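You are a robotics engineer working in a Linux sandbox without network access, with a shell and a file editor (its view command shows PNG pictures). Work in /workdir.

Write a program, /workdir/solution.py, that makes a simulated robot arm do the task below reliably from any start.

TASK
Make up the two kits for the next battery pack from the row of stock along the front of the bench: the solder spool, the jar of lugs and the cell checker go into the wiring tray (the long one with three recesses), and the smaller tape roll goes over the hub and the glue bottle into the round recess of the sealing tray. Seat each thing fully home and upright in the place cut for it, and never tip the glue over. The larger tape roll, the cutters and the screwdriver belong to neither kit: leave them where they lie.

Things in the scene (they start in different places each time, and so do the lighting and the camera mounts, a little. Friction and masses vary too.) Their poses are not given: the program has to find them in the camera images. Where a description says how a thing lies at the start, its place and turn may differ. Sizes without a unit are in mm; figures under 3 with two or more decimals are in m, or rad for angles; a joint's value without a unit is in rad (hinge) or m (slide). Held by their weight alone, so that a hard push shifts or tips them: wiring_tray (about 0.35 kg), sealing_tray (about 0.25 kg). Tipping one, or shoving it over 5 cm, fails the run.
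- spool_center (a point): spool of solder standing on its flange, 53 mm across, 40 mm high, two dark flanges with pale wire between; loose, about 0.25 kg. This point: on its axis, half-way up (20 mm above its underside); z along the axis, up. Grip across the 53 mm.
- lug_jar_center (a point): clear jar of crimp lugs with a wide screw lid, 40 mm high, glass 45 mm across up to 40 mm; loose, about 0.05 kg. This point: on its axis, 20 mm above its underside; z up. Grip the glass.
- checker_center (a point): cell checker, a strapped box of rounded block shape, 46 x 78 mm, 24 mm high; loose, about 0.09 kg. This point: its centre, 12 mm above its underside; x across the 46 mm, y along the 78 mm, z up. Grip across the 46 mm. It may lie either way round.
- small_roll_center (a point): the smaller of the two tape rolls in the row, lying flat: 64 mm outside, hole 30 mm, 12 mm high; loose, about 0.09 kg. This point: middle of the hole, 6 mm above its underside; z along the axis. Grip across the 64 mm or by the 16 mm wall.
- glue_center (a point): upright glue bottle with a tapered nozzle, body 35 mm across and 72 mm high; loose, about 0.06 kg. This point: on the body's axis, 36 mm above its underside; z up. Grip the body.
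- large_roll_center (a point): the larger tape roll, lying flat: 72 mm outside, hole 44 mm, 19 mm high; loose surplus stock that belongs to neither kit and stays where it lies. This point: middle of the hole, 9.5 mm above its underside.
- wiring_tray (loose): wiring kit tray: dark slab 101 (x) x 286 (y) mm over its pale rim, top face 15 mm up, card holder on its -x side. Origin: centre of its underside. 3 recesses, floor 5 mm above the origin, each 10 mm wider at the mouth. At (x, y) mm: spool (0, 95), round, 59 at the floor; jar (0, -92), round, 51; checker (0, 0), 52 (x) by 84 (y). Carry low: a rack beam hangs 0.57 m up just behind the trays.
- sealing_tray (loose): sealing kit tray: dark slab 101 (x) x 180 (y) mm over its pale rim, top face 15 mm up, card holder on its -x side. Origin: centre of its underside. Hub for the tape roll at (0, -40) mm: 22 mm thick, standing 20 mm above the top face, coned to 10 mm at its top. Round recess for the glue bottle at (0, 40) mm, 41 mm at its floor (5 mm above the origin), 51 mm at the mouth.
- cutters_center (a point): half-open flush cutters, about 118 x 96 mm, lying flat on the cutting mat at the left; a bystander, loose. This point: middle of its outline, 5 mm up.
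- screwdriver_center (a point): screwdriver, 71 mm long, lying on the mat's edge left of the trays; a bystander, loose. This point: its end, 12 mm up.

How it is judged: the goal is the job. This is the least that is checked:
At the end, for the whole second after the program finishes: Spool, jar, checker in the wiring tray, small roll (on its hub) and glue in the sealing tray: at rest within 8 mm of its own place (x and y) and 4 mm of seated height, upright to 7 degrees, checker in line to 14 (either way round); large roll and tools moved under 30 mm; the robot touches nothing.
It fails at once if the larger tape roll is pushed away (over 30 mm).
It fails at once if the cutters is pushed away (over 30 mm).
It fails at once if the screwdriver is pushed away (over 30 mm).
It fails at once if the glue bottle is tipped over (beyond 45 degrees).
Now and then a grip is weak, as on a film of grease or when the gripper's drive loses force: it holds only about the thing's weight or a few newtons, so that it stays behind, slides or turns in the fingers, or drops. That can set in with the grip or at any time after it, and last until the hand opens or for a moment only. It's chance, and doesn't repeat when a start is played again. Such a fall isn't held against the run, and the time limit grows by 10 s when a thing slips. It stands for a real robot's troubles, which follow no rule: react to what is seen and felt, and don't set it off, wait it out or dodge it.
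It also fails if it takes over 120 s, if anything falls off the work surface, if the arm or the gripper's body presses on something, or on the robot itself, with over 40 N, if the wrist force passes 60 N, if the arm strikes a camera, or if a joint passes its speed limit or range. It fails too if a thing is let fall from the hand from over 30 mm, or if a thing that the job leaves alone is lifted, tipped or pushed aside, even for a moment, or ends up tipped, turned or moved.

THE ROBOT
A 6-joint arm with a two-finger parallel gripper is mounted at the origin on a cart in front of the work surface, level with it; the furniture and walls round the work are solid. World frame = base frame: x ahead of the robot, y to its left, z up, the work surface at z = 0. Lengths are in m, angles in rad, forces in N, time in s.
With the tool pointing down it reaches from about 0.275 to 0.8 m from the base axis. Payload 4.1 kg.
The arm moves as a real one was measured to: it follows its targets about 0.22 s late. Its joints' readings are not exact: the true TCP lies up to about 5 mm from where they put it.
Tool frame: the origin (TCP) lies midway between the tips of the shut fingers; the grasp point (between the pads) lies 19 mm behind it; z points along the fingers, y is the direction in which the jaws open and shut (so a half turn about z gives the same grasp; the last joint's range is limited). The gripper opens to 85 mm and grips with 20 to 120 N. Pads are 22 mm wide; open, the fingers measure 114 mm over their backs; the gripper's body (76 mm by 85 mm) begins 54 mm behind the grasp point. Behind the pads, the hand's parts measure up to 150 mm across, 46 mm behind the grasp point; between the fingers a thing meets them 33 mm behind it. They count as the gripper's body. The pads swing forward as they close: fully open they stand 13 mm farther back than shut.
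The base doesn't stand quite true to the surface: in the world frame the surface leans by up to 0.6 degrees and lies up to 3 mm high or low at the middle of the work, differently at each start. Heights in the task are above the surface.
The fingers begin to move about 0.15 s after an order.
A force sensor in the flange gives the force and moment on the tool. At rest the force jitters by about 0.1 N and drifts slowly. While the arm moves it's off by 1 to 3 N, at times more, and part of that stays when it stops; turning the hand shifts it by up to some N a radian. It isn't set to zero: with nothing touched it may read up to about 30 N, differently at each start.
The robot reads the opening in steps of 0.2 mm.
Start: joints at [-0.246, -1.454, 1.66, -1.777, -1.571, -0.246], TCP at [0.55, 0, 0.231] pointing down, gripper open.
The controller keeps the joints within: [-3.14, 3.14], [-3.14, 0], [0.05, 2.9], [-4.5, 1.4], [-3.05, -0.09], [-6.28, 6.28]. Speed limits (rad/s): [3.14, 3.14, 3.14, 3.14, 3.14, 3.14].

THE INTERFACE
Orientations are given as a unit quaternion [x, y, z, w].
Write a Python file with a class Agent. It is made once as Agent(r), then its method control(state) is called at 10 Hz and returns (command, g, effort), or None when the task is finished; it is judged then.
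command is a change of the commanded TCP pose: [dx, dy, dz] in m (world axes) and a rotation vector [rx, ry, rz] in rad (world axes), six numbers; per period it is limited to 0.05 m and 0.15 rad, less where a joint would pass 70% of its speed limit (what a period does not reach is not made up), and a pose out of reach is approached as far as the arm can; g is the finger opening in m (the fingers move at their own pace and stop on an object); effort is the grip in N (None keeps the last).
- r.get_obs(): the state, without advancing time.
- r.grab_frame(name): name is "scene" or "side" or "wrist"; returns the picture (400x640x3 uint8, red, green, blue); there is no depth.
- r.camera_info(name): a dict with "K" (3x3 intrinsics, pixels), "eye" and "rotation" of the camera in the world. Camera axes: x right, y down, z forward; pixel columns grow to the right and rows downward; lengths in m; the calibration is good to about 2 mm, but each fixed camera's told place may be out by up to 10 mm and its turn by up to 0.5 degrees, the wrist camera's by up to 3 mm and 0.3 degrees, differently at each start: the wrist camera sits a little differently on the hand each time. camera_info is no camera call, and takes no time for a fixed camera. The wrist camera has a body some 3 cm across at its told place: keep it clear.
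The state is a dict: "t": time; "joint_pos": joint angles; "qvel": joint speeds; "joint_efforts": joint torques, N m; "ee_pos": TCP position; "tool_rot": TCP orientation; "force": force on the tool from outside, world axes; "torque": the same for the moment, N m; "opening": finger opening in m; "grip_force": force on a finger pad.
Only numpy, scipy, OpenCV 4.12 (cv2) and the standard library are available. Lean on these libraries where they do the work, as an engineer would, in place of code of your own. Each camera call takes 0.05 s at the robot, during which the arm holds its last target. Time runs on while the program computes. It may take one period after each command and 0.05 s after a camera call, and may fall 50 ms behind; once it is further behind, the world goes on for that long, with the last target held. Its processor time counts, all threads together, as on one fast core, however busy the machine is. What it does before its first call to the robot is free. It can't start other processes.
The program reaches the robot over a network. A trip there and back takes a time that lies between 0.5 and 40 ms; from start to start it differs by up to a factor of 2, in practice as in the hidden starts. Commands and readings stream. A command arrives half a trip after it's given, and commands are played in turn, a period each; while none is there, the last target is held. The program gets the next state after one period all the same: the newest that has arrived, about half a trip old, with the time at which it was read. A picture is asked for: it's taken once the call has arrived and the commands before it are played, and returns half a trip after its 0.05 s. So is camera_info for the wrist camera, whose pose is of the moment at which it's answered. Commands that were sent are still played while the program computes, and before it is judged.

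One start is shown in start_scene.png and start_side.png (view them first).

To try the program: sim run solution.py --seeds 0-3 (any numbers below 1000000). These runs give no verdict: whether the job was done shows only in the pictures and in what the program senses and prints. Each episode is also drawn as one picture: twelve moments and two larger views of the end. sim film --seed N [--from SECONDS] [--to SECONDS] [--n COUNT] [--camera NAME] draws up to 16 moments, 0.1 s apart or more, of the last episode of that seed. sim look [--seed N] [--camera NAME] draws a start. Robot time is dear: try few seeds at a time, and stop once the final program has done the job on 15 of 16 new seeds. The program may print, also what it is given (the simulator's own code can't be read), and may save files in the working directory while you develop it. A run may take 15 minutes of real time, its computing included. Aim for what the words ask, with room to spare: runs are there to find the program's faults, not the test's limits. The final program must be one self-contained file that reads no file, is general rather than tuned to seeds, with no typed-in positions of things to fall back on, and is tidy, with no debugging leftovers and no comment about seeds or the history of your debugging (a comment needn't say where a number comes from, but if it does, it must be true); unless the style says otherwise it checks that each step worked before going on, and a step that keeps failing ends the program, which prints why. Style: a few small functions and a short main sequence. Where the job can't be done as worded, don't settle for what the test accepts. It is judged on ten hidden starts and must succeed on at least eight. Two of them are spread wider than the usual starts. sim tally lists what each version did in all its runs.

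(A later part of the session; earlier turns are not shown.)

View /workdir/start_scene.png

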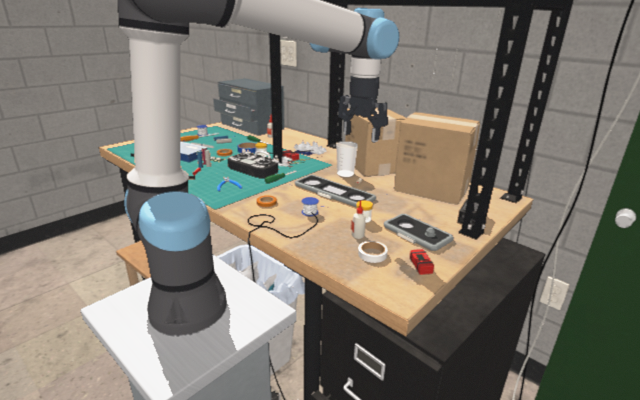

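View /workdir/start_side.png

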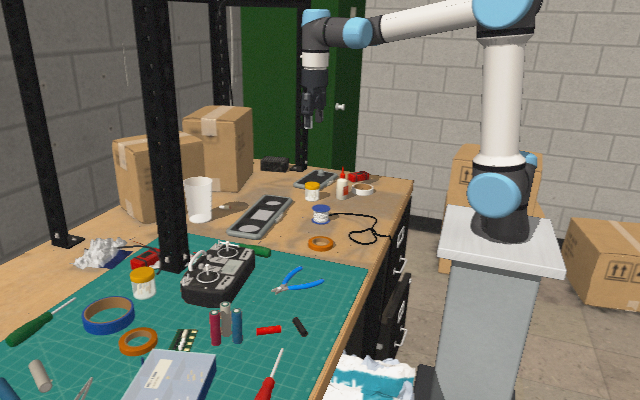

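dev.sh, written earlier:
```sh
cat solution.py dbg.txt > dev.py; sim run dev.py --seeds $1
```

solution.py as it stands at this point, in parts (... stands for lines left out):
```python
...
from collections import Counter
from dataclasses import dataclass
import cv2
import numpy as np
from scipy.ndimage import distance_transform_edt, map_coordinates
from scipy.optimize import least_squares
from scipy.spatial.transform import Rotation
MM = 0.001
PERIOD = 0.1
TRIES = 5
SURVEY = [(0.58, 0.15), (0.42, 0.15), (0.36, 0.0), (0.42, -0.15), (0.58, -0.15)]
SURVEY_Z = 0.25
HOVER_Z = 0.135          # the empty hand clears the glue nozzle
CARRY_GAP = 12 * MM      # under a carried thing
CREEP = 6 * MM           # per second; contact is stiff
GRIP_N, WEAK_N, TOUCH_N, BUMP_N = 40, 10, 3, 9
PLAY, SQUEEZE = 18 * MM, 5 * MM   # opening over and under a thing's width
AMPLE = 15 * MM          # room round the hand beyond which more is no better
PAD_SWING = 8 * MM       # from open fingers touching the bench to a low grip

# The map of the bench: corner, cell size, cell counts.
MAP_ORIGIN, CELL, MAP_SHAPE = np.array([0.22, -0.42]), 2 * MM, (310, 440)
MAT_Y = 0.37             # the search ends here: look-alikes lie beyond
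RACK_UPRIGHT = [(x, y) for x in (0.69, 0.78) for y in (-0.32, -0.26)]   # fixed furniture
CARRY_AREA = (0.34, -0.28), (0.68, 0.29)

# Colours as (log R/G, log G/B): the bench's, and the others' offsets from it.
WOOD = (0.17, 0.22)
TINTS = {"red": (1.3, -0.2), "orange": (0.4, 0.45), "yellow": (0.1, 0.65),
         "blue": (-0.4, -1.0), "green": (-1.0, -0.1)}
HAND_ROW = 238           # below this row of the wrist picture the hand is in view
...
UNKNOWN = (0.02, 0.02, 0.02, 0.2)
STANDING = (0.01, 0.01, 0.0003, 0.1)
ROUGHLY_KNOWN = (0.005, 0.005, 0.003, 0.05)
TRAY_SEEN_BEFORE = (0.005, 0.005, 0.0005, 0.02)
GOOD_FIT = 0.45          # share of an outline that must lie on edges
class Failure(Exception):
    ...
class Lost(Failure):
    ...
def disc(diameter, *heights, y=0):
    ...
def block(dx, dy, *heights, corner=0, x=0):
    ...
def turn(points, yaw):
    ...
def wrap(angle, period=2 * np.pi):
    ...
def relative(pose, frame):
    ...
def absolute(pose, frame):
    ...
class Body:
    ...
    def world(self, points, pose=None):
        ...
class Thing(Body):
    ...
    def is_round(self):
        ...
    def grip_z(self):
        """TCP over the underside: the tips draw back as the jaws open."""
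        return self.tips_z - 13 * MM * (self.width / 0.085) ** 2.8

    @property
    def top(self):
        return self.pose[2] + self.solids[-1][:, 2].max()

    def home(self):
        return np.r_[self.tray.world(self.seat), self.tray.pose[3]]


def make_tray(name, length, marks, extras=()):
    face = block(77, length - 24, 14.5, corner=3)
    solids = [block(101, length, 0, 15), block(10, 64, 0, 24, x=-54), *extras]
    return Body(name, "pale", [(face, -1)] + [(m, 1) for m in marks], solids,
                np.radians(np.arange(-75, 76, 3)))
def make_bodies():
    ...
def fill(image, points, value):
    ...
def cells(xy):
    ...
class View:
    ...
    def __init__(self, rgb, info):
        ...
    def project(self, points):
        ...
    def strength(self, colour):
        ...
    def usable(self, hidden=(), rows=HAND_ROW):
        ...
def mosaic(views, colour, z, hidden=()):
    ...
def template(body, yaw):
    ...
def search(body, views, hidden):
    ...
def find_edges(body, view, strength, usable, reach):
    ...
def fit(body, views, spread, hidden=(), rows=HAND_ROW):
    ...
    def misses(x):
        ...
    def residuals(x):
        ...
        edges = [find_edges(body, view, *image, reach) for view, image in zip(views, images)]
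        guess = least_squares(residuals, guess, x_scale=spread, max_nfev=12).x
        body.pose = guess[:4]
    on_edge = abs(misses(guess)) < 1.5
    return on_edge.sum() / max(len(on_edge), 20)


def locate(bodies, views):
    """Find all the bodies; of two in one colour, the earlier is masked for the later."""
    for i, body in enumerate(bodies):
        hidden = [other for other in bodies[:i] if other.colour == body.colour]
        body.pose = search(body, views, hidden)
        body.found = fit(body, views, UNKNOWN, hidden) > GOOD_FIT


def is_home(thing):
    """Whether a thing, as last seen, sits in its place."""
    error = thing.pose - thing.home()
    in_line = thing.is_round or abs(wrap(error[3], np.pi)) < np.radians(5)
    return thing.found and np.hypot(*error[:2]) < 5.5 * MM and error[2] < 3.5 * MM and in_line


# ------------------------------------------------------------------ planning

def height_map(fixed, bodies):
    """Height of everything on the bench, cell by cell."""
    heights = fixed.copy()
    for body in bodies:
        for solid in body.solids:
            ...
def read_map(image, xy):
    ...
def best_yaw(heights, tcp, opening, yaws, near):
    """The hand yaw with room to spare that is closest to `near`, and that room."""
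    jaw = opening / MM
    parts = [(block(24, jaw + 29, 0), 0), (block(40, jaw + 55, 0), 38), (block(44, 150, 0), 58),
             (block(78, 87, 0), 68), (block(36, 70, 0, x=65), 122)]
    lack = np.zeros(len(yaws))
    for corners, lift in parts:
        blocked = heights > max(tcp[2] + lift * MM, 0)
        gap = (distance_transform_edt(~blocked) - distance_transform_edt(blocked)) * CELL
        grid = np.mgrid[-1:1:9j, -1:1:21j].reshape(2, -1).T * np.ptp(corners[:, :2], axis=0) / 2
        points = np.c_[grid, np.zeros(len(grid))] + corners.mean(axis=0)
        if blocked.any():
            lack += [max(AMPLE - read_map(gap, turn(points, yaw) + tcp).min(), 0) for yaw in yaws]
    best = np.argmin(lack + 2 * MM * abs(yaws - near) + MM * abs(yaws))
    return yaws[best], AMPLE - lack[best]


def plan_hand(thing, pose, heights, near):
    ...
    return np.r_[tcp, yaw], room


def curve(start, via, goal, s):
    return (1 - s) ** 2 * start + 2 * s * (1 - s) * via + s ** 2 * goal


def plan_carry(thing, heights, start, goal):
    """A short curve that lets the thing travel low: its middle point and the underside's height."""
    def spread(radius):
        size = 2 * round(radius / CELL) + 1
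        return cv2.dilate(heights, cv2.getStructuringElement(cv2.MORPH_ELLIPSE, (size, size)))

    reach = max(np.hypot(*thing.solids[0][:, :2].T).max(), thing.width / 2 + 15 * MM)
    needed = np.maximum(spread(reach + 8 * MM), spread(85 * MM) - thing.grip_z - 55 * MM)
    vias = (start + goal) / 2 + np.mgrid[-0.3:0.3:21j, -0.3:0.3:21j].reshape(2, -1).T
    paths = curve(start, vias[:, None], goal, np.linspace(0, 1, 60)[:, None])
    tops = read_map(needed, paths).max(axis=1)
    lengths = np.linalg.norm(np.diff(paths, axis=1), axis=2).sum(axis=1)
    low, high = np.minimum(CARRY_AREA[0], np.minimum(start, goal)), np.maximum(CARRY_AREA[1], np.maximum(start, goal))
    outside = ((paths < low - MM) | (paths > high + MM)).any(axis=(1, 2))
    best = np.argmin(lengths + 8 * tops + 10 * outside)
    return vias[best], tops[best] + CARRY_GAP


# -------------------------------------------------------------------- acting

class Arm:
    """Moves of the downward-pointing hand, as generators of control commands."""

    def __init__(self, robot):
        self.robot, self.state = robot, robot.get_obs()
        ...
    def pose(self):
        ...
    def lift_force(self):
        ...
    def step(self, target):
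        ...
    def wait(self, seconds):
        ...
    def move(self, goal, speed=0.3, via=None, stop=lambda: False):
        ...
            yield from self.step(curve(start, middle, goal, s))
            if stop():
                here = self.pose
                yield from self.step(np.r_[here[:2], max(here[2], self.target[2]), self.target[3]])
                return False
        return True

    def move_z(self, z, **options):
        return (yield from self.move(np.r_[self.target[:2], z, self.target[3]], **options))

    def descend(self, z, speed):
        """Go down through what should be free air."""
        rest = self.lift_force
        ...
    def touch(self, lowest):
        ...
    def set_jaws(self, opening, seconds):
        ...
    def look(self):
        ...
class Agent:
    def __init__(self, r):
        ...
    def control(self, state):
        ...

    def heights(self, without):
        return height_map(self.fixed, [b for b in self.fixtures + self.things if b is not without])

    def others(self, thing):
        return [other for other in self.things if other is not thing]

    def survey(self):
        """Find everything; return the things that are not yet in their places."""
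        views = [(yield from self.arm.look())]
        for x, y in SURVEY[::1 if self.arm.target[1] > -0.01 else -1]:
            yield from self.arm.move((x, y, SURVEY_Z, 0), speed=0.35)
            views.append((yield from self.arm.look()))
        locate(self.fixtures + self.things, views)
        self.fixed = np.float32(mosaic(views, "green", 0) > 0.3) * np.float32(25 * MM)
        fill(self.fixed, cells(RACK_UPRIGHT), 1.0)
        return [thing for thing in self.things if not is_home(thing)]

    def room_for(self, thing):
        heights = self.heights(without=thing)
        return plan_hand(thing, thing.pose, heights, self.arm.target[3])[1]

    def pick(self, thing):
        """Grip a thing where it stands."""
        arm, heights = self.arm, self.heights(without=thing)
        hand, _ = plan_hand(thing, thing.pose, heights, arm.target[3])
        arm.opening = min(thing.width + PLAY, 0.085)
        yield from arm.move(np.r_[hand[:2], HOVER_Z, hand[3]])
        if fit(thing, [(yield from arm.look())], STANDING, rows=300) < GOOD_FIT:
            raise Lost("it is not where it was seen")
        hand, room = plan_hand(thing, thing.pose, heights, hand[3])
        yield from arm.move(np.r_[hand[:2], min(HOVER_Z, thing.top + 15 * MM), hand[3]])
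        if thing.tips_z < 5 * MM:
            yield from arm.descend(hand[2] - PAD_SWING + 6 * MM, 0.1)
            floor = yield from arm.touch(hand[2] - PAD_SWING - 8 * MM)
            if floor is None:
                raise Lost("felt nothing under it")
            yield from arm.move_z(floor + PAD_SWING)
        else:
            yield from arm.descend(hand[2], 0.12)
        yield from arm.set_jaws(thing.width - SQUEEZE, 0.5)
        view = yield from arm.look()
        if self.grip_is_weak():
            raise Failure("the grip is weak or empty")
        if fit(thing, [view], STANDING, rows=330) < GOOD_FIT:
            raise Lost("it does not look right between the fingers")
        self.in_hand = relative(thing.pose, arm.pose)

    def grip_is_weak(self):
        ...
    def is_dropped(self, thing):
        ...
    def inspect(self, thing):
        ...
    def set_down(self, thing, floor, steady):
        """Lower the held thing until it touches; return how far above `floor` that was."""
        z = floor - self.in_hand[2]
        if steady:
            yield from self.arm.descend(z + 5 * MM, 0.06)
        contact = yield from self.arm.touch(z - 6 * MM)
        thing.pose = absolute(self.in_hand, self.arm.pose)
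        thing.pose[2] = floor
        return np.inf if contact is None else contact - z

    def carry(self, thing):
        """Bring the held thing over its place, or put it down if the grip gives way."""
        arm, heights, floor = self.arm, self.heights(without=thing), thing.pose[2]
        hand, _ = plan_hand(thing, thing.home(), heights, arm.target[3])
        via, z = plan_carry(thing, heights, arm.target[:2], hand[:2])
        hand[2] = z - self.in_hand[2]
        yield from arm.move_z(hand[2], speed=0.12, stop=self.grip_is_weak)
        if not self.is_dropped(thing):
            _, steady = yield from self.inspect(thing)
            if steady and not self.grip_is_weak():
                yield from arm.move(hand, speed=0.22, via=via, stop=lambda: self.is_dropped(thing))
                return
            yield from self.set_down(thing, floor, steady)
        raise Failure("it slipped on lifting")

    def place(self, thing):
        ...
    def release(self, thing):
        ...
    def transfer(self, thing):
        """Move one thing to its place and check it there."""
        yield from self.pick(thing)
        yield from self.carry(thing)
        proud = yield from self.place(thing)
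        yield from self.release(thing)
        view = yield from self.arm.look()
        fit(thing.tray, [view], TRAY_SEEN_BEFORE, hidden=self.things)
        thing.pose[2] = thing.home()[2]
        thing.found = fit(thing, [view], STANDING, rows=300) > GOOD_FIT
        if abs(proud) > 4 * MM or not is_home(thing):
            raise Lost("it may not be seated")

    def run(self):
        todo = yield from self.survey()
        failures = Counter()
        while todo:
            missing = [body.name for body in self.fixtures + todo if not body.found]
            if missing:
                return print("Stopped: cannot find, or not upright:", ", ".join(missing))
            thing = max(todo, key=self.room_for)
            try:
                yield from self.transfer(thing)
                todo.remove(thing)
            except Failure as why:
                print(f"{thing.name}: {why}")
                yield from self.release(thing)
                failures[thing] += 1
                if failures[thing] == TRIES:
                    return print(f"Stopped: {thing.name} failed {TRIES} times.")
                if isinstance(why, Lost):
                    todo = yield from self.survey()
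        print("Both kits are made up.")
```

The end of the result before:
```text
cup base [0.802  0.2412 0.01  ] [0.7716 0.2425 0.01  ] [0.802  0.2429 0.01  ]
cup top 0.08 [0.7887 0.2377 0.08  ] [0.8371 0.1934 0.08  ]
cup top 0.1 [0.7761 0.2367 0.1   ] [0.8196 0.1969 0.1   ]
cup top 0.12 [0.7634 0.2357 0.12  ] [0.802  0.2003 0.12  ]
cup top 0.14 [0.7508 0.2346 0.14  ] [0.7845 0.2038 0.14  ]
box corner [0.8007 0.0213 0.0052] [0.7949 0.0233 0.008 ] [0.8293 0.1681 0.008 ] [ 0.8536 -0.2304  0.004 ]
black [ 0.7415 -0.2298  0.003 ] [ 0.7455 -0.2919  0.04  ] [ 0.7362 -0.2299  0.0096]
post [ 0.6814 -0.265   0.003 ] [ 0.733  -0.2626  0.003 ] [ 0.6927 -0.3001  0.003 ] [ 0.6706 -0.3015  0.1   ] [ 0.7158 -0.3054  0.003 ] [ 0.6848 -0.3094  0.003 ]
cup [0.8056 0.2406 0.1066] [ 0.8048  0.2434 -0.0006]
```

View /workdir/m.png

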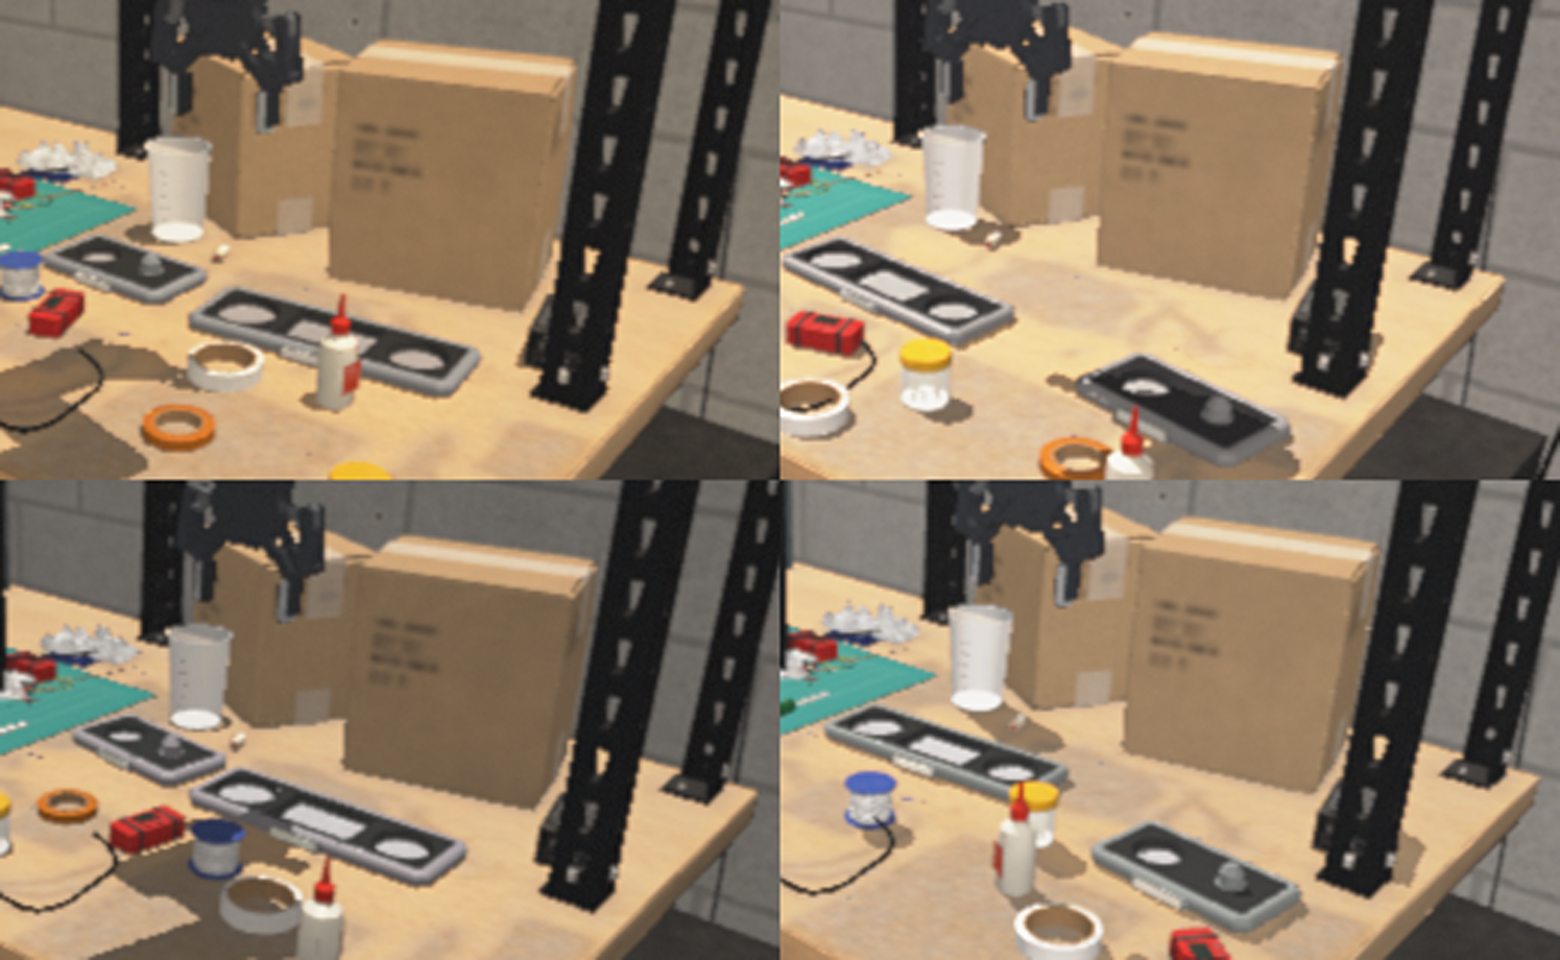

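```bash
cd /workdir; python3 - <<'E'
s=open('solution.py').read()
def rep(a,b,n=1):
    global s
    assert a in s,a
    s=s.replace(a,b)
def between(a,b,new):
    global s
    i=s.index(a); j=s.index(b,i) if b else len(s); s=s[:i]+new+s[j:]
rep("= 40, 10, 3, 9","= 25, 10, 3, 9")
between("RACK_UPRIGHT =","CARRY_AREA","""# Furniture to keep clear of (rack upright, cup, cartons): x range, y range, height.
FURNITURE = [((0.68, 0.84), (-0.33, -0.265), 0.6), ((0.762, 0.84), (0.2, 0.285), 0.115),
             ((0.795, 0.84), (-0.33, 0.2), 0.25)]
""")
rep("# ------------------------------------------------------------------ planning\n\n","""# ------------------------------------------------------------------ planning

def furniture_map():
    heights = np.zeros(MAP_SHAPE, np.float32)
    for xs, ys, top in FURNITURE:
        fill(heights, cells([(x, y) for x in xs for y in ys]), top)
    return heights


WALLS = furniture_map()
WALL_GAP = distance_transform_edt(WALLS == 0) * CELL


""")
rep("blocked = heights > max","blocked = np.maximum(heights, WALLS) > max")
between("def plan_carry","# -------------------------------------------------------------------- acting",'''def plan_route(needed, start, goal):
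    """A short curve over low ground and clear of furniture: its middle point and height."""
    vias = (start + goal) / 2 + np.mgrid[-0.3:0.3:21j, -0.3:0.3:21j].reshape(2, -1).T
    paths = curve(start, vias[:, None], goal, np.linspace(0, 1, 60)[:, None])
    top = read_map(needed, paths).max(axis=1)
    length = np.linalg.norm(np.diff(paths, axis=1), axis=2).sum(axis=1)
    crowding = np.maximum(HAND_RADIUS + AMPLE - read_map(WALL_GAP, paths), 0).mean(axis=1)
    straying = np.linalg.norm(paths - np.clip(paths, *CARRY_AREA), axis=2).mean(axis=1)
    best = np.argmin(length + 8 * top + 60 * crowding + 30 * straying)
    return vias[best], top[best]


def plan_carry(thing, heights, start, goal):
    """A route on which the thing can travel low, and the height for its underside."""
    def widened(radius):
        size = 2 * round(radius / CELL) + 1
        return cv2.dilate(heights, cv2.getStructuringElement(cv2.MORPH_ELLIPSE, (size, size)))

    reach = max(np.hypot(*thing.solids[0][:, :2].T).max(), thing.width / 2 + 15 * MM)
    needed = np.maximum(widened(reach + 8 * MM), widened(HAND_RADIUS) - thing.grip_z - 55 * MM)
    via, top = plan_route(needed, start, goal)
    return via, top + CARRY_GAP


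''')
rep("PAD_SWING = 8","HAND_RADIUS = 85 * MM\nPAD_SWING = 8")
rep('''    def move_z(self''','''    def travel(self, goal):
        """Take the empty hand across the bench, round the furniture."""
        via, _ = plan_route(np.zeros(MAP_SHAPE), self.target[:2], np.array(goal[:2]))
        yield from self.move(goal, speed=0.35, via=via)

    def move_z(self''')
between("def locate(","def is_home",'''def locate(body, views, others):
    """Find a body anywhere in the views, passing over others of its colour."""
    hidden = [other for other in others if other.colour == body.colour]
    body.pose = search(body, views, hidden)
    body.found = fit(body, views, UNKNOWN, hidden) > GOOD_FIT


def fit_bench(bodies):
    """Height of the bench as a function of x and y, from the bodies standing on it."""
    poses = np.array([body.pose for body in bodies])

    def misses(c):
        return np.r_[poses[:, :2] @ c[:2] + c[2] - poses[:, 2], 0.03 * c[:2]]

    c = least_squares(misses, np.zeros(3), loss="soft_l1", f_scale=MM).x
    return lambda point: point[:2] @ c[:2] + c[2]


''')
between("def is_home","# ------------------------------------------------------------------ planning","")
rep('''
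    def home(self):
        return np.r_[self.tray.world(self.seat), self.tray.pose[3]]
''','')
between("    def survey(self)","    def room_for",'''    def home(self, thing):
        xy = thing.tray.world(thing.seat)[:2]
        return np.r_[xy, self.bench(xy) + thing.seat[2], thing.tray.pose[3]]

    def is_home(self, thing):
        """Whether a thing, as last seen, sits in its place."""
        error = thing.pose - self.home(thing)
        in_line = thing.is_round or abs(wrap(error[3], np.pi)) < np.radians(5)
        return thing.found and np.hypot(*error[:2]) < 5.5 * MM and error[2] < 3.5 * MM and in_line

    def photograph(self, places, z):
        views = []
        for x, y in places:
            yield from self.arm.travel((x, y, z, 0))
            views.append((yield from self.arm.look()))
        return views

    def survey(self):
        """Find the bodies, the bench's height and the cutting mat with its tools."""
        views = [(yield from self.arm.look())] + (yield from self.photograph(SURVEY, SURVEY_Z))
        bodies = self.fixtures + self.things
        for i, body in enumerate(bodies):
            locate(body, views, bodies[:i])
        self.bench = fit_bench(bodies)
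        for body in bodies:
            body.pose[2] = self.bench(body.pose)
        self.mat = np.float32(mosaic(views, "green", 0) > 0.3) * np.float32(25 * MM)

    def find_again(self, thing):
        """Look for a thing near the hand, and failing that all over the bench."""
        x, y = np.clip(self.arm.target[:2] - (0.02, 0), (0.36, -0.15), (0.62, 0.25))
        views = yield from self.photograph([(x, y - 0.06), (x, y + 0.06)], NEAR_Z)
        locate(thing, views, self.others(thing))
        if not thing.found:
            views += yield from self.photograph(SURVEY, SURVEY_Z)
            locate(thing, views, self.others(thing))
        fit(thing.tray, views, TRAY_SEEN_BEFORE, hidden=self.things)

''')
rep("HOVER_Z = ","NEAR_Z = 0.18            # the wrist stays under the rack beam\nHOVER_Z = ")
rep("height_map(self.fixed,","height_map(self.mat,")
rep("yield from arm.move(np.r_[hand[:2], HOVER_Z, hand[3]])","yield from arm.travel(np.r_[hand[:2], HOVER_Z, hand[3]])")
rep("thing.home()","self.home(thing)")
rep("not is_home(thing)","not self.is_home(thing)")
rep("touch(z - 6 * MM)","touch(z - 9 * MM)")
rep('''                yield from arm.move(hand, speed=0.22, via=via, stop=lambda: self.is_dropped(thing))
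                return
''','''                if (yield from arm.move(hand, speed=0.22, via=via, stop=lambda: self.is_dropped(thing))):
                    return
                raise Lost("it fell on the way")
''')
rep("abs(proud) > 4 * MM","not -7 * MM < proud < 4 * MM")
rep("        todo = yield from self.survey()\n        failures = Counter()","        yield from self.survey()\n        todo, failures = list(self.things), Counter()")
rep('''                    todo = yield from self.survey()
''','''                    yield from self.find_again(thing)
                    if self.is_home(thing):
                        todo.remove(thing)
''')
open('solution.py','w').write(s)
d=open('dbg.txt').read()
d=d.replace("    if s.arm.opening<st","    _sts.append((st,s.arm.opening,s.arm.target))\n    if s.arm.opening<st['opening']-.001 and s.arm.opening<st").replace("_frames=[]","_frames=[]; _sts=[]").replace("print('saved',_id)","pickle.dump(_sts,open('data/r/%d.st'%_id,'wb')); print('saved',_id)")
d=d.replace("    print('  %.1f fit'","    if len(views)==6 and q>.7: return q\n    print('  %.1f fit'")
open('dbg.txt','w').write(d)
E
sh dev.sh 1-4
```

```text
seed 1: ran (84.46 s, 2.08 s of it while the program computed)
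  peaks (forces smoothed over 0.04 s; joint_speed as a share of its limit): {'wrist_N': 47.91, 'joint_speed': 0.3}
  printed:
      8.5 fit glue [ 559.8 -124.8    0.8    0. ] d [ 1.8 -0.8  0.8  0. ] q 0.68 #5
    8.5 PICK small roll room 15.0
      12.1 fit small roll [421.1 -49.9   1.3  -0.1] d [-0.6 -0.7  0.1 -0.4] q 0.98 #6
      16.2 fit small roll [421.6 -47.9   1.7  -0.1] d [ 0.5  1.9  0.4 -0.1] q 0.95 #7
      grip 62.5 27.5 [ 0.6  1.9  3.  -0.1] yaw 0
      carry via [539.8  63. ] z 48
      17.7 fit small roll [422.4 -47.7  49.6   0.1] d [0.8 0.2 1.4 0.2] q 1.00 #8
      20.8 fit small roll [659.8 178.   49.9   0.1] d [0.9 0.2 1.7 0.3] q 1.00 #9
      20.8 fit sealing tray [662.1 214.4   1.9  -1.6] d [ 2.4 -1.5  0.6  0.2] q 1.00 #9
      23.5 set_down steady True proud -0.3 in_hand [ 0.6  1.9  3.  -0.1] yaw 0
      25.8 fit sealing tray [661.8 214.4   2.2  -1.6] d [-0.3  0.   0.3 -0. ] q 0.99 #10
      25.8 fit small roll [660.4 174.7  16.4   0.3] d [-0.7  0.3  0.2  0.4] q 0.98 #10
    25.8 PICK checker room 15.0
      27.7 fit checker [515.5 183.2   1.4 -69.8] d [ 1.8 -2.  -0.   0.7] q 0.93 #11
      29.9 fit checker [515.4 185.3   1.3 -69.6] d [-0.   2.  -0.1  0.3] q 0.83 #12
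      grip 35.2 26.2 [  0.5   2.  -12.2 -89.8] yaw 20
      carry via [675.8   2.1] z 32
      31.1 fit checker [515.3 185.2  32.  -69.6] d [ 0.  -0.1 -0.4 -0. ] q 0.83 #13
      34.7 fit checker [654.2 -58.8  33.    6.9] d [0.1 0.1 0.6 0.1] q 0.84 #14
      34.7 fit wiring tray [656.  -65.1   1.5   6.6] d [-0.2 -6.   0.7 -0. ] q 0.96 #14
      37.3 set_down steady True proud -0.0 in_hand [  0.5   2.  -12.2 -89.8] yaw 96
      39.5 fit wiring tray [655.9 -65.    1.9   6.6] d [-0.1  0.1  0.4  0. ] q 0.99 #15
      39.5 fit checker [655.8 -65.5   5.9   6.6] d [-0.4 -0.3  0.   0.1] q 0.93 #15
    39.5 PICK glue room 15.0
      41.1 fit glue [ 557.6 -129.8    0.9   -0.1] d [-2.1 -5.   0.  -0.1] q 0.93 #16
      43.5 fit glue [ 555.9 -129.7    0.9    1. ] d [-1.7  0.1 -0.   1. ] q 0.90 #17
      grip 34.2 25.4 [  0.2   1.9 -49.2 -89. ] yaw 90
      carry via [580.3 242.3] z 40
      44.9 fit glue [ 555.8 -130.    39.5    1.1] d [ 0.1 -0.4 -0.8  0.1] q 0.90 #18
      48.6 fit glue [661.  254.5  40.5   0.9] d [ 0.  -0.1  0.2 -0.1] q 0.90 #19
      48.6 fit sealing tray [663.  210.7   2.3  -1.6] d [ 1.1 -3.7  0.1  0. ] q 0.97 #19
      51.5 set_down steady True proud -0.7 in_hand [  0.2   1.9 -49.2 -89. ] yaw 90
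      53.4 fit sealing tray [662.7 210.5   2.3  -1.6] d [-0.2 -0.2  0.1  0. ] q 0.99 #20
      53.4 fit glue [663.8 250.1   6.3   0.9] d [-0.4 -0.6 -0.  -0. ] q 0.93 #20
    53.4 PICK jar room 15.0
      56.8 fit jar [ 388.1 -251.2    1.    -1.2] d [-1.8 -5.2 -0.   0.3] q 1.00 #21
      59.3 fit jar [ 386.8 -251.3    1.    -1.6] d [-1.2 -0.  -0.  -0.4] q 0.83 #22
      grip 44.2 25.8 [  0.1   1.4 -14.1 -91.6] yaw 90
      carry via [ 527.3 -203.8] z 29
      60.6 fit jar [ 386.7 -251.3   28.4   -1.5] d [ 0.1 -0.2 -0.5  0.1] q 0.83 #23
      63.5 fit jar [ 665.  -156.5   28.2   -1.7] d [ 0.1 -0.3 -0.7 -0.1] q 0.82 #24
      63.5 fit wiring tray [654.9 -65.    2.3   6.6] d [-1.  -0.   0.4  0. ] q 1.00 #24
      66.2 set_down steady True proud -1.0 in_hand [  0.1   1.4 -14.1 -91.6] yaw 90
      68.3 fit wiring tray [654.7 -65.1   2.6   6.6] d [-0.2 -0.   0.3 -0. ] q 1.00 #25
      68.3 fit jar [ 665.  -156.4    5.7   -1.5] d [-0.7  0.1  0.   0.1] q 1.00 #25
    68.3 PICK spool room 15.0
      71.2 fit spool [550.1 266.3   1.5  -5.1] d [ 2.6 -4.6 -0.   0. ] q 1.00 #26
      74.5 fit spool [550.1 268.6   1.4  -3.9] d [-0.   2.2 -0.1  1.2] q 0.87 #27
      grip 52.2 27.0 [  1.    2.  -12.9 -33.9] yaw 30
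      carry via [506.9 177.8] z 30
      75.8 fit spool [549.3 268.   27.7  -4.1] d [-0.6 -0.6 -1.6 -0.3] q 0.86 #28
      78.5 fit spool [642.7  30.9  28.7  15.8] d [ 0.1 -0.6 -0.7 -0.4] q 0.83 #29
      78.5 fit wiring tray [656.4 -62.9   2.5   6.6] d [ 1.7  2.1 -0.1 -0. ] q 0.99 #29
      81.0 set_down steady True proud -0.1 in_hand [  1.    2.  -12.9 -33.9] yaw 50
      83.1 fit wiring tray [656.  -62.5   2.5   6.6] d [-0.3  0.4 -0.1  0.1] q 0.99 #30
      83.1 fit spool [644.6  31.1   6.1  16. ] d [-1.  -0.4  0.1 -0.1] q 1.00 #30
    Both kits are made up.
    saved 1799222632409399266
seed 2: ran (81.26 s, 2.05 s of it while the program computed)
  peaks (forces smoothed over 0.04 s; joint_speed as a share of its limit): {'wrist_N': 37.09, 'joint_speed': 0.38}
  printed:
    8.7 PICK small roll room 15.0
      12.3 fit small roll [ 422.1 -190.9   -1.9    0.6] d [-0.5 -0.9  0.1  0.3] q 1.00 #6
      16.4 fit small roll [ 422.6 -191.4   -1.6    0.5] d [ 0.5 -0.4  0.3 -0. ] q 0.99 #7
      grip 62.0 27.2 [  0.3  -0.5   2.8 -19.5] yaw 20
      carry via [ 487.3 -220.1] z 68
      18.2 fit small roll [ 422.6 -191.3   68.3    1. ] d [0.2 0.  0.1 0.4] q 0.98 #8
      20.1 fit small roll [ 553.1 -249.5   68.6    1.2] d [0.3 0.1 0.4 0.6] q 0.99 #9
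      20.1 fit sealing tray [ 558.9 -211.5   -0.2  -10. ] d [-0.7 -1.6  0.2  0.2] q 1.00 #9
      23.5 set_down steady True proud -0.5 in_hand [  0.3  -0.5   2.8 -19.5] yaw 20
      25.8 fit sealing tray [ 559.1 -211.7   -0.2  -10. ] d [ 0.3 -0.2  0.1  0. ] q 1.00 #10
      25.8 fit small roll [ 551.7 -250.8   14.5    0.6] d [-0.6  0.3  0.2  0. ] q 1.00 #10
    25.8 PICK checker room 15.0
      29.5 fit checker [451.7 131.7  -0.4  19.2] d [ 1.9  3.4 -0.   0.1] q 0.94 #11
      31.7 fit checker [451.5 131.2  -0.4  19.2] d [-0.2 -0.5  0.  -0.1] q 0.84 #12
      grip 35.2 25.9 [  0.3  -0.6 -12.1  89.9] yaw -71
      carry via [519.5 144.6] z 37
      33.1 fit checker [451.2 131.2  37.1  19.3] d [-0.  -0.1 -0.1  0.1] q 0.83 #13
      35.2 fit checker [586.3 157.1  37.5  -5.5] d [-0.2 -0.1  0.3  0. ] q 0.83 #14
      35.2 fit wiring tray [591.1 160.9   1.3  -5.5] d [ 3.9  3.4 -0.  -0.1] q 0.99 #14
      38.0 set_down steady True proud -0.6 in_hand [  0.3  -0.6 -12.1  89.9] yaw -95
      40.1 fit wiring tray [590.4 161.1   1.6  -5.4] d [-0.7  0.2  0.3  0.1] q 0.98 #15
      40.1 fit checker [590.6 161.7   6.4  -5.4] d [-0.8  0.8  0.   0.1] q 0.94 #15
    40.1 PICK glue room 15.0
      43.3 fit glue [ 373.7 -260.8   -2.9   -0. ] d [ 0.6  3.4 -0.  -0. ] q 0.97 #16
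      45.7 fit glue [ 373.3 -261.3   -2.9   -0.1] d [-0.4 -0.5 -0.  -0.1] q 0.90 #17
      grip 34.2 24.9 [  0.4  -0.5 -49.2  89.9] yaw -90
      carry via [499.9 -36.5] z 27
      47.0 fit glue [ 373.  -260.7   26.     0.1] d [-0.1  0.5 -0.8  0.1] q 0.90 #18
      49.9 fit glue [ 565.3 -171.9   25.7    0.1] d [-0.2  0.7 -1.1  0.2] q 0.92 #19
      49.9 fit sealing tray [ 561.5 -207.3   -0.2  -10. ] d [ 2.4  4.4 -0.  -0. ] q 0.99 #19
      52.6 set_down steady True proud -1.1 in_hand [  0.4  -0.5 -49.2  89.9] yaw -90
      54.5 fit sealing tray [ 561.2 -206.7   -0.1   -9.9] d [-0.3  0.6  0.1  0.1] q 1.00 #20
      54.5 fit glue [ 567.7 -167.6    4.8    0.3] d [-1.1  0.5 -0.   0.3] q 0.93 #20
    54.5 PICK jar room 15.0
      56.4 fit jar [429.3 -16.8  -1.3  -1.2] d [ 1.9  4.4 -0.  -0.1] q 1.00 #21
      58.9 fit jar [428.7 -17.6  -1.4   0. ] d [-0.6 -0.8 -0.1  1.2] q 0.75 #22
      grip 44.2 25.9 [  0.7  -0.8 -14.2  90. ] yaw -90
      carry via [505.5  26.4] z 29
      60.2 fit jar [428.3 -16.9  27.3  -0.4] d [-0.1  0.6 -1.2 -0.4] q 0.74 #23
      62.3 fit jar [580.6  69.4  27.2  -0.1] d [-0.2  0.6 -1.4 -0.1] q 0.75 #24
      62.3 fit wiring tray [590.1 160.5   1.6  -5.4] d [-0.3 -0.7  0.  -0. ] q 1.00 #24
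      64.9 set_down steady True proud -0.6 in_hand [  0.7  -0.8 -14.2  90. ] yaw -90
      67.1 fit wiring tray [589.6 160.9   1.7  -5.4] d [-0.5  0.4  0.1 -0. ] q 0.97 #25
      67.1 fit jar [580.9  69.6   5.9   0.5] d [-0.8  0.8  0.   0.5] q 0.99 #25
    67.1 PICK spool room 15.0
      69.1 fit spool [401.7 211.6  -0.7  -4.9] d [3.4 4.4 0.  0.3] q 1.00 #26
      71.5 fit spool [401.2 211.5  -0.7  -5.7] d [-0.5 -0.1  0.  -0.8] q 0.80 #27
      grip 52.2 26.0 [  0.2  -0.8 -12.9  84.3] yaw -90
      carry via [530.1 263.5] z 29
      72.8 fit spool [400.7 211.4  28.6  -6.2] d [-0.1 -0.   0.  -0.5] q 0.87 #28
      75.2 fit spool [597.4 255.   28.8  -6.1] d [-0.1 -0.3  0.4 -0.3] q 0.91 #29
      75.2 fit wiring tray [591.5 160.8   2.3  -5.4] d [ 1.9 -0.1  0.6  0. ] q 0.97 #29
      77.8 set_down steady True proud -0.8 in_hand [  0.2  -0.8 -12.9  84.3] yaw -90
      79.9 fit wiring tray [590.8 161.    2.7  -5.3] d [-0.7  0.2  0.4  0.1] q 0.99 #30
      79.9 fit spool [599.2 255.5   6.9  -5.4] d [-1.3  0.2  0.   0.4] q 0.91 #30
    Both kits are made up.
    saved 1799222632513516270
seed 3: ran (94.26 s, 2.35 s of it while the program computed)
  peaks (forces smoothed over 0.04 s; joint_speed as a share of its limit): {'wrist_N': 18.2, 'joint_speed': 0.27}
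  printed:
    8.4 PICK small roll room 15.0
      12.5 fit small roll [504.  177.4   0.6   2.9] d [ 2.4 -0.6  0.1 -0.2] q 1.00 #6
      16.8 weak 8.0 63.0 z -3.5
    small roll: the grip is weak or empty
    18.4 PICK small roll room 15.0
      19.1 fit small roll [503.8 177.6   0.6   2.6] d [-0.3  0.2  0.1 -0.2] q 1.00 #8
      23.4 fit small roll [504.6 177.3   0.8   2.1] d [ 0.8 -0.3  0.1 -0.5] q 1.00 #9
      grip 62.2 27.3 [ 0.8 -0.3  4.2  2.1] yaw 0
      carry via [498.2 178.5] z 51
      24.9 fit small roll [504.5 177.3  50.9   2. ] d [ 0.   0.   0.1 -0.1] q 1.00 #10
      27.0 fit small roll [673.6 179.2  51.3   2.2] d [0.2 0.1 0.5 0. ] q 1.00 #11
      27.0 fit sealing tray [680.3 217.2   4.2  -7.4] d [ 2.2 -1.8  0.2  0.4] q 0.99 #11
      29.7 set_down steady True proud -0.2 in_hand [ 0.8 -0.3  4.2  2.1] yaw 0
      31.9 fit sealing tray [680.  217.6   4.4  -7.3] d [-0.2  0.3  0.2  0.1] q 0.98 #12
      31.9 fit small roll [674.4 178.   18.7   1.1] d [-0.7  0.4  0.2 -1. ] q 1.00 #12
    31.9 PICK glue room 15.0
      34.9 fit glue [ 425.7 -184.3   -4.1    0.1] d [-1.7 -1.1 -0.   0.1] q 0.97 #13
      37.3 weak 5.7 34.8 z 44.8
    glue: the grip is weak or empty
    38.6 PICK glue room 15.0
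      39.3 fit glue [ 425.7 -184.5   -4.1    0.1] d [ 0.1 -0.2 -0.  -0. ] q 0.97 #15
      41.7 fit glue [ 425.9 -185.1   -4.1    0.8] d [ 0.1 -0.6  0.   0.7] q 0.90 #16
      grip 34.2 25.1 [ -0.   -0.5 -49.1   0.8] yaw 0
      carry via [345.5   6.4] z 43
      42.3 weak 9.5 34.5 z 66.1
      43.0 fit glue [ 426.6 -184.8   33.9    1. ] d [ 0.9  0.3 -1.4  0.2] q 0.88 #17
      47.6 fit glue [686.1 256.9  41.6   0.8] d [ 1.   0.3 -0.9  0. ] q 0.88 #18
      47.6 fit sealing tray [681.  217.5   4.1  -7.4] d [ 1.  -0.  -0.2 -0. ] q 0.97 #18
      50.5 set_down steady True proud -0.3 in_hand [ -0.   -0.5 -49.1   0.8] yaw 0
      52.4 fit sealing tray [680.7 217.7   4.   -7.3] d [-0.3  0.1 -0.1  0. ] q 0.96 #19
      52.4 fit glue [687.  257.2   9.4   0.7] d [ 0.8  0.  -0.  -0.1] q 0.90 #19
    52.4 PICK jar room 15.0
      54.8 fit jar [388.7 175.1  -1.5  -6.5] d [ 1.8 -1.1 -0.  -0. ] q 1.00 #20
      57.2 fit jar [389.8 174.4  -1.6  -3.7] d [ 1.1 -0.7 -0.1  2.8] q 0.77 #21
      grip 44.2 25.4 [  0.9  -0.7 -14.1  -3.7] yaw 0
      carry via [ 403.9 -157. ] z 29
      58.5 fit jar [388.5 174.   26.6  -3.3] d [-1.  -0.3 -1.9  0.4] q 0.72 #22
      62.6 fit jar [ 658.8 -130.2   26.4   -3.9] d [-1.1 -0.4 -2.1 -0.2] q 0.73 #23
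      62.6 fit wiring tray [656.  -39.2   2.2   1.5] d [-0.9 -2.2  1.   0.2] q 0.87 #23
      64.9 set_down steady True proud 1.2 in_hand [  0.9  -0.7 -14.1  -3.7] yaw 0
      67.0 fit wiring tray [655.7 -38.9   3.    1.5] d [-0.3  0.4  0.9  0. ] q 0.98 #24
      67.0 fit jar [ 656.9 -130.3    5.3   -3.3] d [-1.7  1.  -0.   0.4] q 0.96 #24
    67.0 PICK spool room 15.0
      69.1 fit spool [514.8 -10.5  -1.   -9.2] d [ 0.2 -1.4  0.   0.2] q 1.00 #25
      71.5 fit spool [515.2 -11.   -1.   -8.5] d [ 0.4 -0.5 -0.   0.8] q 0.85 #26
      grip 52.2 25.8 [ -0.   -0.4 -12.9 -38.5] yaw 30
      carry via [554.   52.8] z 35
      72.8 fit spool [514.5 -10.8  33.9  -8.3] d [-0.3  0.  -0.5  0.2] q 0.78 #27
      74.8 fit spool [653.2  55.5  34.3  -8. ] d [ 0.  -0.2 -0.   0.5] q 0.82 #28
      74.8 fit wiring tray [658.2 -39.3   3.1   1.5] d [ 2.4 -0.4  0.  -0.1] q 0.96 #28
      77.5 set_down steady True proud -0.7 in_hand [ -0.   -0.4 -12.9 -38.5] yaw 30
      79.7 fit wiring tray [657.7 -38.9   3.    1.6] d [-0.5  0.4 -0.1  0.1] q 0.97 #29
      79.7 fit spool [654.5  55.9   7.1  -8.5] d [-1.3  0.2  0.1 -0. ] q 1.00 #29
    79.7 PICK checker room 15.0
      81.7 fit checker [511.1  73.7  -0.3  79.9] d [ 1.4 -1.   0.   0.4] q 0.92 #30
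      83.9 fit checker [512.   73.3  -0.3  80. ] d [ 0.9 -0.4 -0.   0.2] q 0.81 #31
      grip 35.2 25.9 [  0.8  -0.2 -12.1  90.2] yaw -10
      carry via [524.4  47.4] z 39
      85.2 fit checker [511.7  73.2  38.3  80.2] d [-0.1 -0.1 -0.5  0.2] q 0.80 #32
      88.2 fit checker [657.1 -39.3  37.7   1.4] d [-0.3  0.4 -1.2 -0.4] q 0.81 #33
      88.2 fit wiring tray [657.4 -38.9   2.9   1.4] d [-0.3  0.  -0.1 -0.1] q 0.97 #33
      90.8 set_down steady True proud 0.6 in_hand [  0.8  -0.2 -12.1  90.2] yaw -89
      92.9 fit wiring tray [657.4 -38.1   3.    1.5] d [-0.1  0.8  0.1  0. ] q 0.98 #34
      92.9 fit checker [657.4 -37.6   6.2   1.4] d [-0.3  1.3 -0.  -0. ] q 0.92 #34
    Both kits are made up.
    saved 1799222632495996598
seed 4: ran (80.27 s, 2.13 s of it while the program computed)
  peaks (forces smoothed over 0.04 s; joint_speed as a share of its limit): {'wrist_N': 19.23, 'joint_speed': 0.21}
  printed:
      8.4 fit glue [545.   78.8   1.7  -2.6] d [-1.   0.8  1.7 -2.6] q 0.68 #5
    8.4 PICK checker room 15.0
      12.4 fit checker [452.5  67.9   1.7 -66.1] d [ 0.6 -1.  -0.   0.3] q 0.93 #6
      14.6 fit checker [452.9  67.9   1.7 -65.7] d [ 0.5 -0.  -0.   0.4] q 0.75 #7
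      grip 35.5 26.3 [  0.3  -0.1 -12.1 -89.6] yaw 24
      carry via [501.4 213.1] z 58
      16.2 fit checker [452.8  68.   57.7 -66. ] d [ 0.1  0.  -0.7 -0.3] q 0.77 #8
      19.3 fit checker [670.4 118.3  58.1  -5.2] d [ 0.1 -0.2 -0.2 -0.3] q 0.73 #9
      19.3 fit wiring tray [672.4 116.2   2.8  -5.3] d [ 2.1 -2.  -0.1  0. ] q 0.98 #9
      22.7 set_down steady True proud -1.4 in_hand [  0.3  -0.1 -12.1 -89.6] yaw 84
      24.8 fit wiring tray [672.1 116.2   3.   -5.3] d [-0.3  0.1  0.2 -0. ] q 0.99 #10
      24.8 fit checker [672.  116.1   7.8  -5.5] d [-0.6 -0.1 -0.  -0.2] q 0.92 #10
    24.8 PICK small roll room 15.0
      27.5 fit small roll [ 579.9 -256.8    2.     3.9] d [-1.7 -2.1  0.1  0. ] q 1.00 #11
      31.2 fit small roll [ 579.9 -256.4    2.4    4. ] d [0.1 0.4 0.4 0.1] q 0.86 #12
      grip 62.5 27.4 [  0.4  -0.   -0.  -76. ] yaw 80
      carry via [ 545.9 -198. ] z 49
      32.6 fit small roll [ 580.1 -255.6   50.1    3.8] d [ 0.2  0.8  1.4 -0.2] q 1.00 #13
      34.4 fit small roll [ 512.2 -138.    50.6    4.1] d [0.2 0.9 1.8 0.1] q 1.00 #14
      34.4 fit sealing tray [ 515.6 -100.2    2.9   -7. ] d [-1.1 -0.7  1.1 -0.1] q 0.99 #14
      37.1 set_down steady True proud 0.1 in_hand [  0.4  -0.   -0.  -76. ] yaw 80
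      39.3 fit sealing tray [ 516.1 -100.6    3.3   -7. ] d [ 0.5 -0.4  0.4  0. ] q 1.00 #15
      39.3 fit small roll [ 511.  -140.1   16.9    4.6] d [-0.1  0.   0.2  0.6] q 0.99 #15
    39.3 PICK glue room 15.0
      41.4 fit glue [548.   78.1   2.2  -2.7] d [ 3.1 -0.7 -0.  -0.1] q 0.97 #16
      43.8 fit glue [548.2  78.3   2.2  -3.8] d [ 0.2  0.2 -0.1 -1.1] q 0.90 #17
      grip 34.2 25.3 [  0.2  -0.  -49.2 -83.9] yaw 80
      carry via [534.5   8.6] z 30
      45.0 fit glue [548.2  77.2  28.2  -3.9] d [ 0.2 -1.2 -2.1 -0. ] q 0.90 #18
      46.9 fit glue [521.1 -61.2  29.5  -3.8] d [ 0.1 -0.6 -0.8  0.1] q 0.88 #19
      46.9 fit sealing tray [ 517.2 -100.5    3.4   -7. ] d [ 1.1  0.1  0.1 -0. ] q 0.97 #19
      49.3 set_down steady True proud 0.5 in_hand [  0.2  -0.  -49.2 -83.9] yaw 80
      51.2 fit sealing tray [ 517.1 -100.3    3.5   -7. ] d [-0.1  0.2  0.1 -0. ] q 0.97 #20
      51.2 fit glue [521.7 -61.5   6.9  -3.9] d [-0.4 -0.7 -0.  -0. ] q 0.90 #20
    51.2 PICK jar room 15.0
      53.5 fit jar [ 353.4 -309.     0.7   -1.5] d [-1.5  0.9  0.  -0.2] q 1.00 #21
      55.9 fit jar [ 354.6 -309.2    0.8   -1.1] d [ 1.2 -0.2  0.1  0.5] q 0.71 #22
      grip 44.2 26.0 [  0.1  -1.1 -13.9 -81.1] yaw 80
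      carry via [ 688.5 -202.2] z 31
      57.1 fit jar [ 354.2 -308.6   31.5   -0.9] d [-0.3  0.5  1.1  0.2] q 0.72 #23
      61.2 fit jar [664.6  24.7  31.4  -1. ] d [-0.2  0.3  0.9  0.1] q 0.75 #24
      61.2 fit wiring tray [671.2 116.5   3.1  -5.2] d [-1.   0.3  0.1  0. ] q 0.99 #24
      64.2 set_down steady True proud -3.2 in_hand [  0.1  -1.1 -13.9 -81.1] yaw 80
      66.3 fit wiring tray [671.  116.2   3.4  -5.2] d [-0.2 -0.3  0.3 -0. ] q 1.00 #25
      66.3 fit jar [661.8  25.7   7.7  -1. ] d [-1.1  0.8 -0.   0.1] q 0.99 #25
    66.3 PICK spool room 15.0
      68.4 fit spool [526.3 223.2   2.3  -6.4] d [ 3.1 -0.6 -0.  -0.1] q 1.00 #26
      70.7 fit spool [526.4 222.6   2.4  -6.4] d [ 0.1 -0.6  0.   0. ] q 0.57 #27
      grip 52.2 26.7 [ -0.6  -0.  -12.8 -86.4] yaw 80
      carry via [513. 217.] z 30
      71.9 fit spool [526.2 222.2  27.8  -6.6] d [ 0.1 -0.3 -2.3 -0.1] q 0.64 #28
      74.2 fit spool [679.1 209.9  27.9 -36.7] d [ 0.  -0.4 -2.2 -0.2] q 0.62 #29
      74.2 fit wiring tray [673.6 116.4   3.3  -5.3] d [ 2.6  0.2 -0.1 -0. ] q 1.00 #29
      76.8 set_down steady True proud -0.8 in_hand [ -0.6  -0.  -12.8 -86.4] yaw 50
      78.9 fit wiring tray [673.4 116.6   3.3  -5.1] d [-0.3  0.2  0.   0.1] q 0.99 #30
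      78.9 fit spool [681.9 211.2   8.1 -35.7] d [-0.5  0.1  0.   0.7] q 1.00 #30
    Both kits are made up.
    saved 1799222632642358412
seed 1 drawn, picture: /workdir/pics/film_17_1.png
seed 2 drawn, picture: /workdir/pics/film_17_2.png
seed 3 drawn, picture: /workdir/pics/film_17_3.png
seed 4 drawn, picture: /workdir/pics/film_17_4.png
4 run
```

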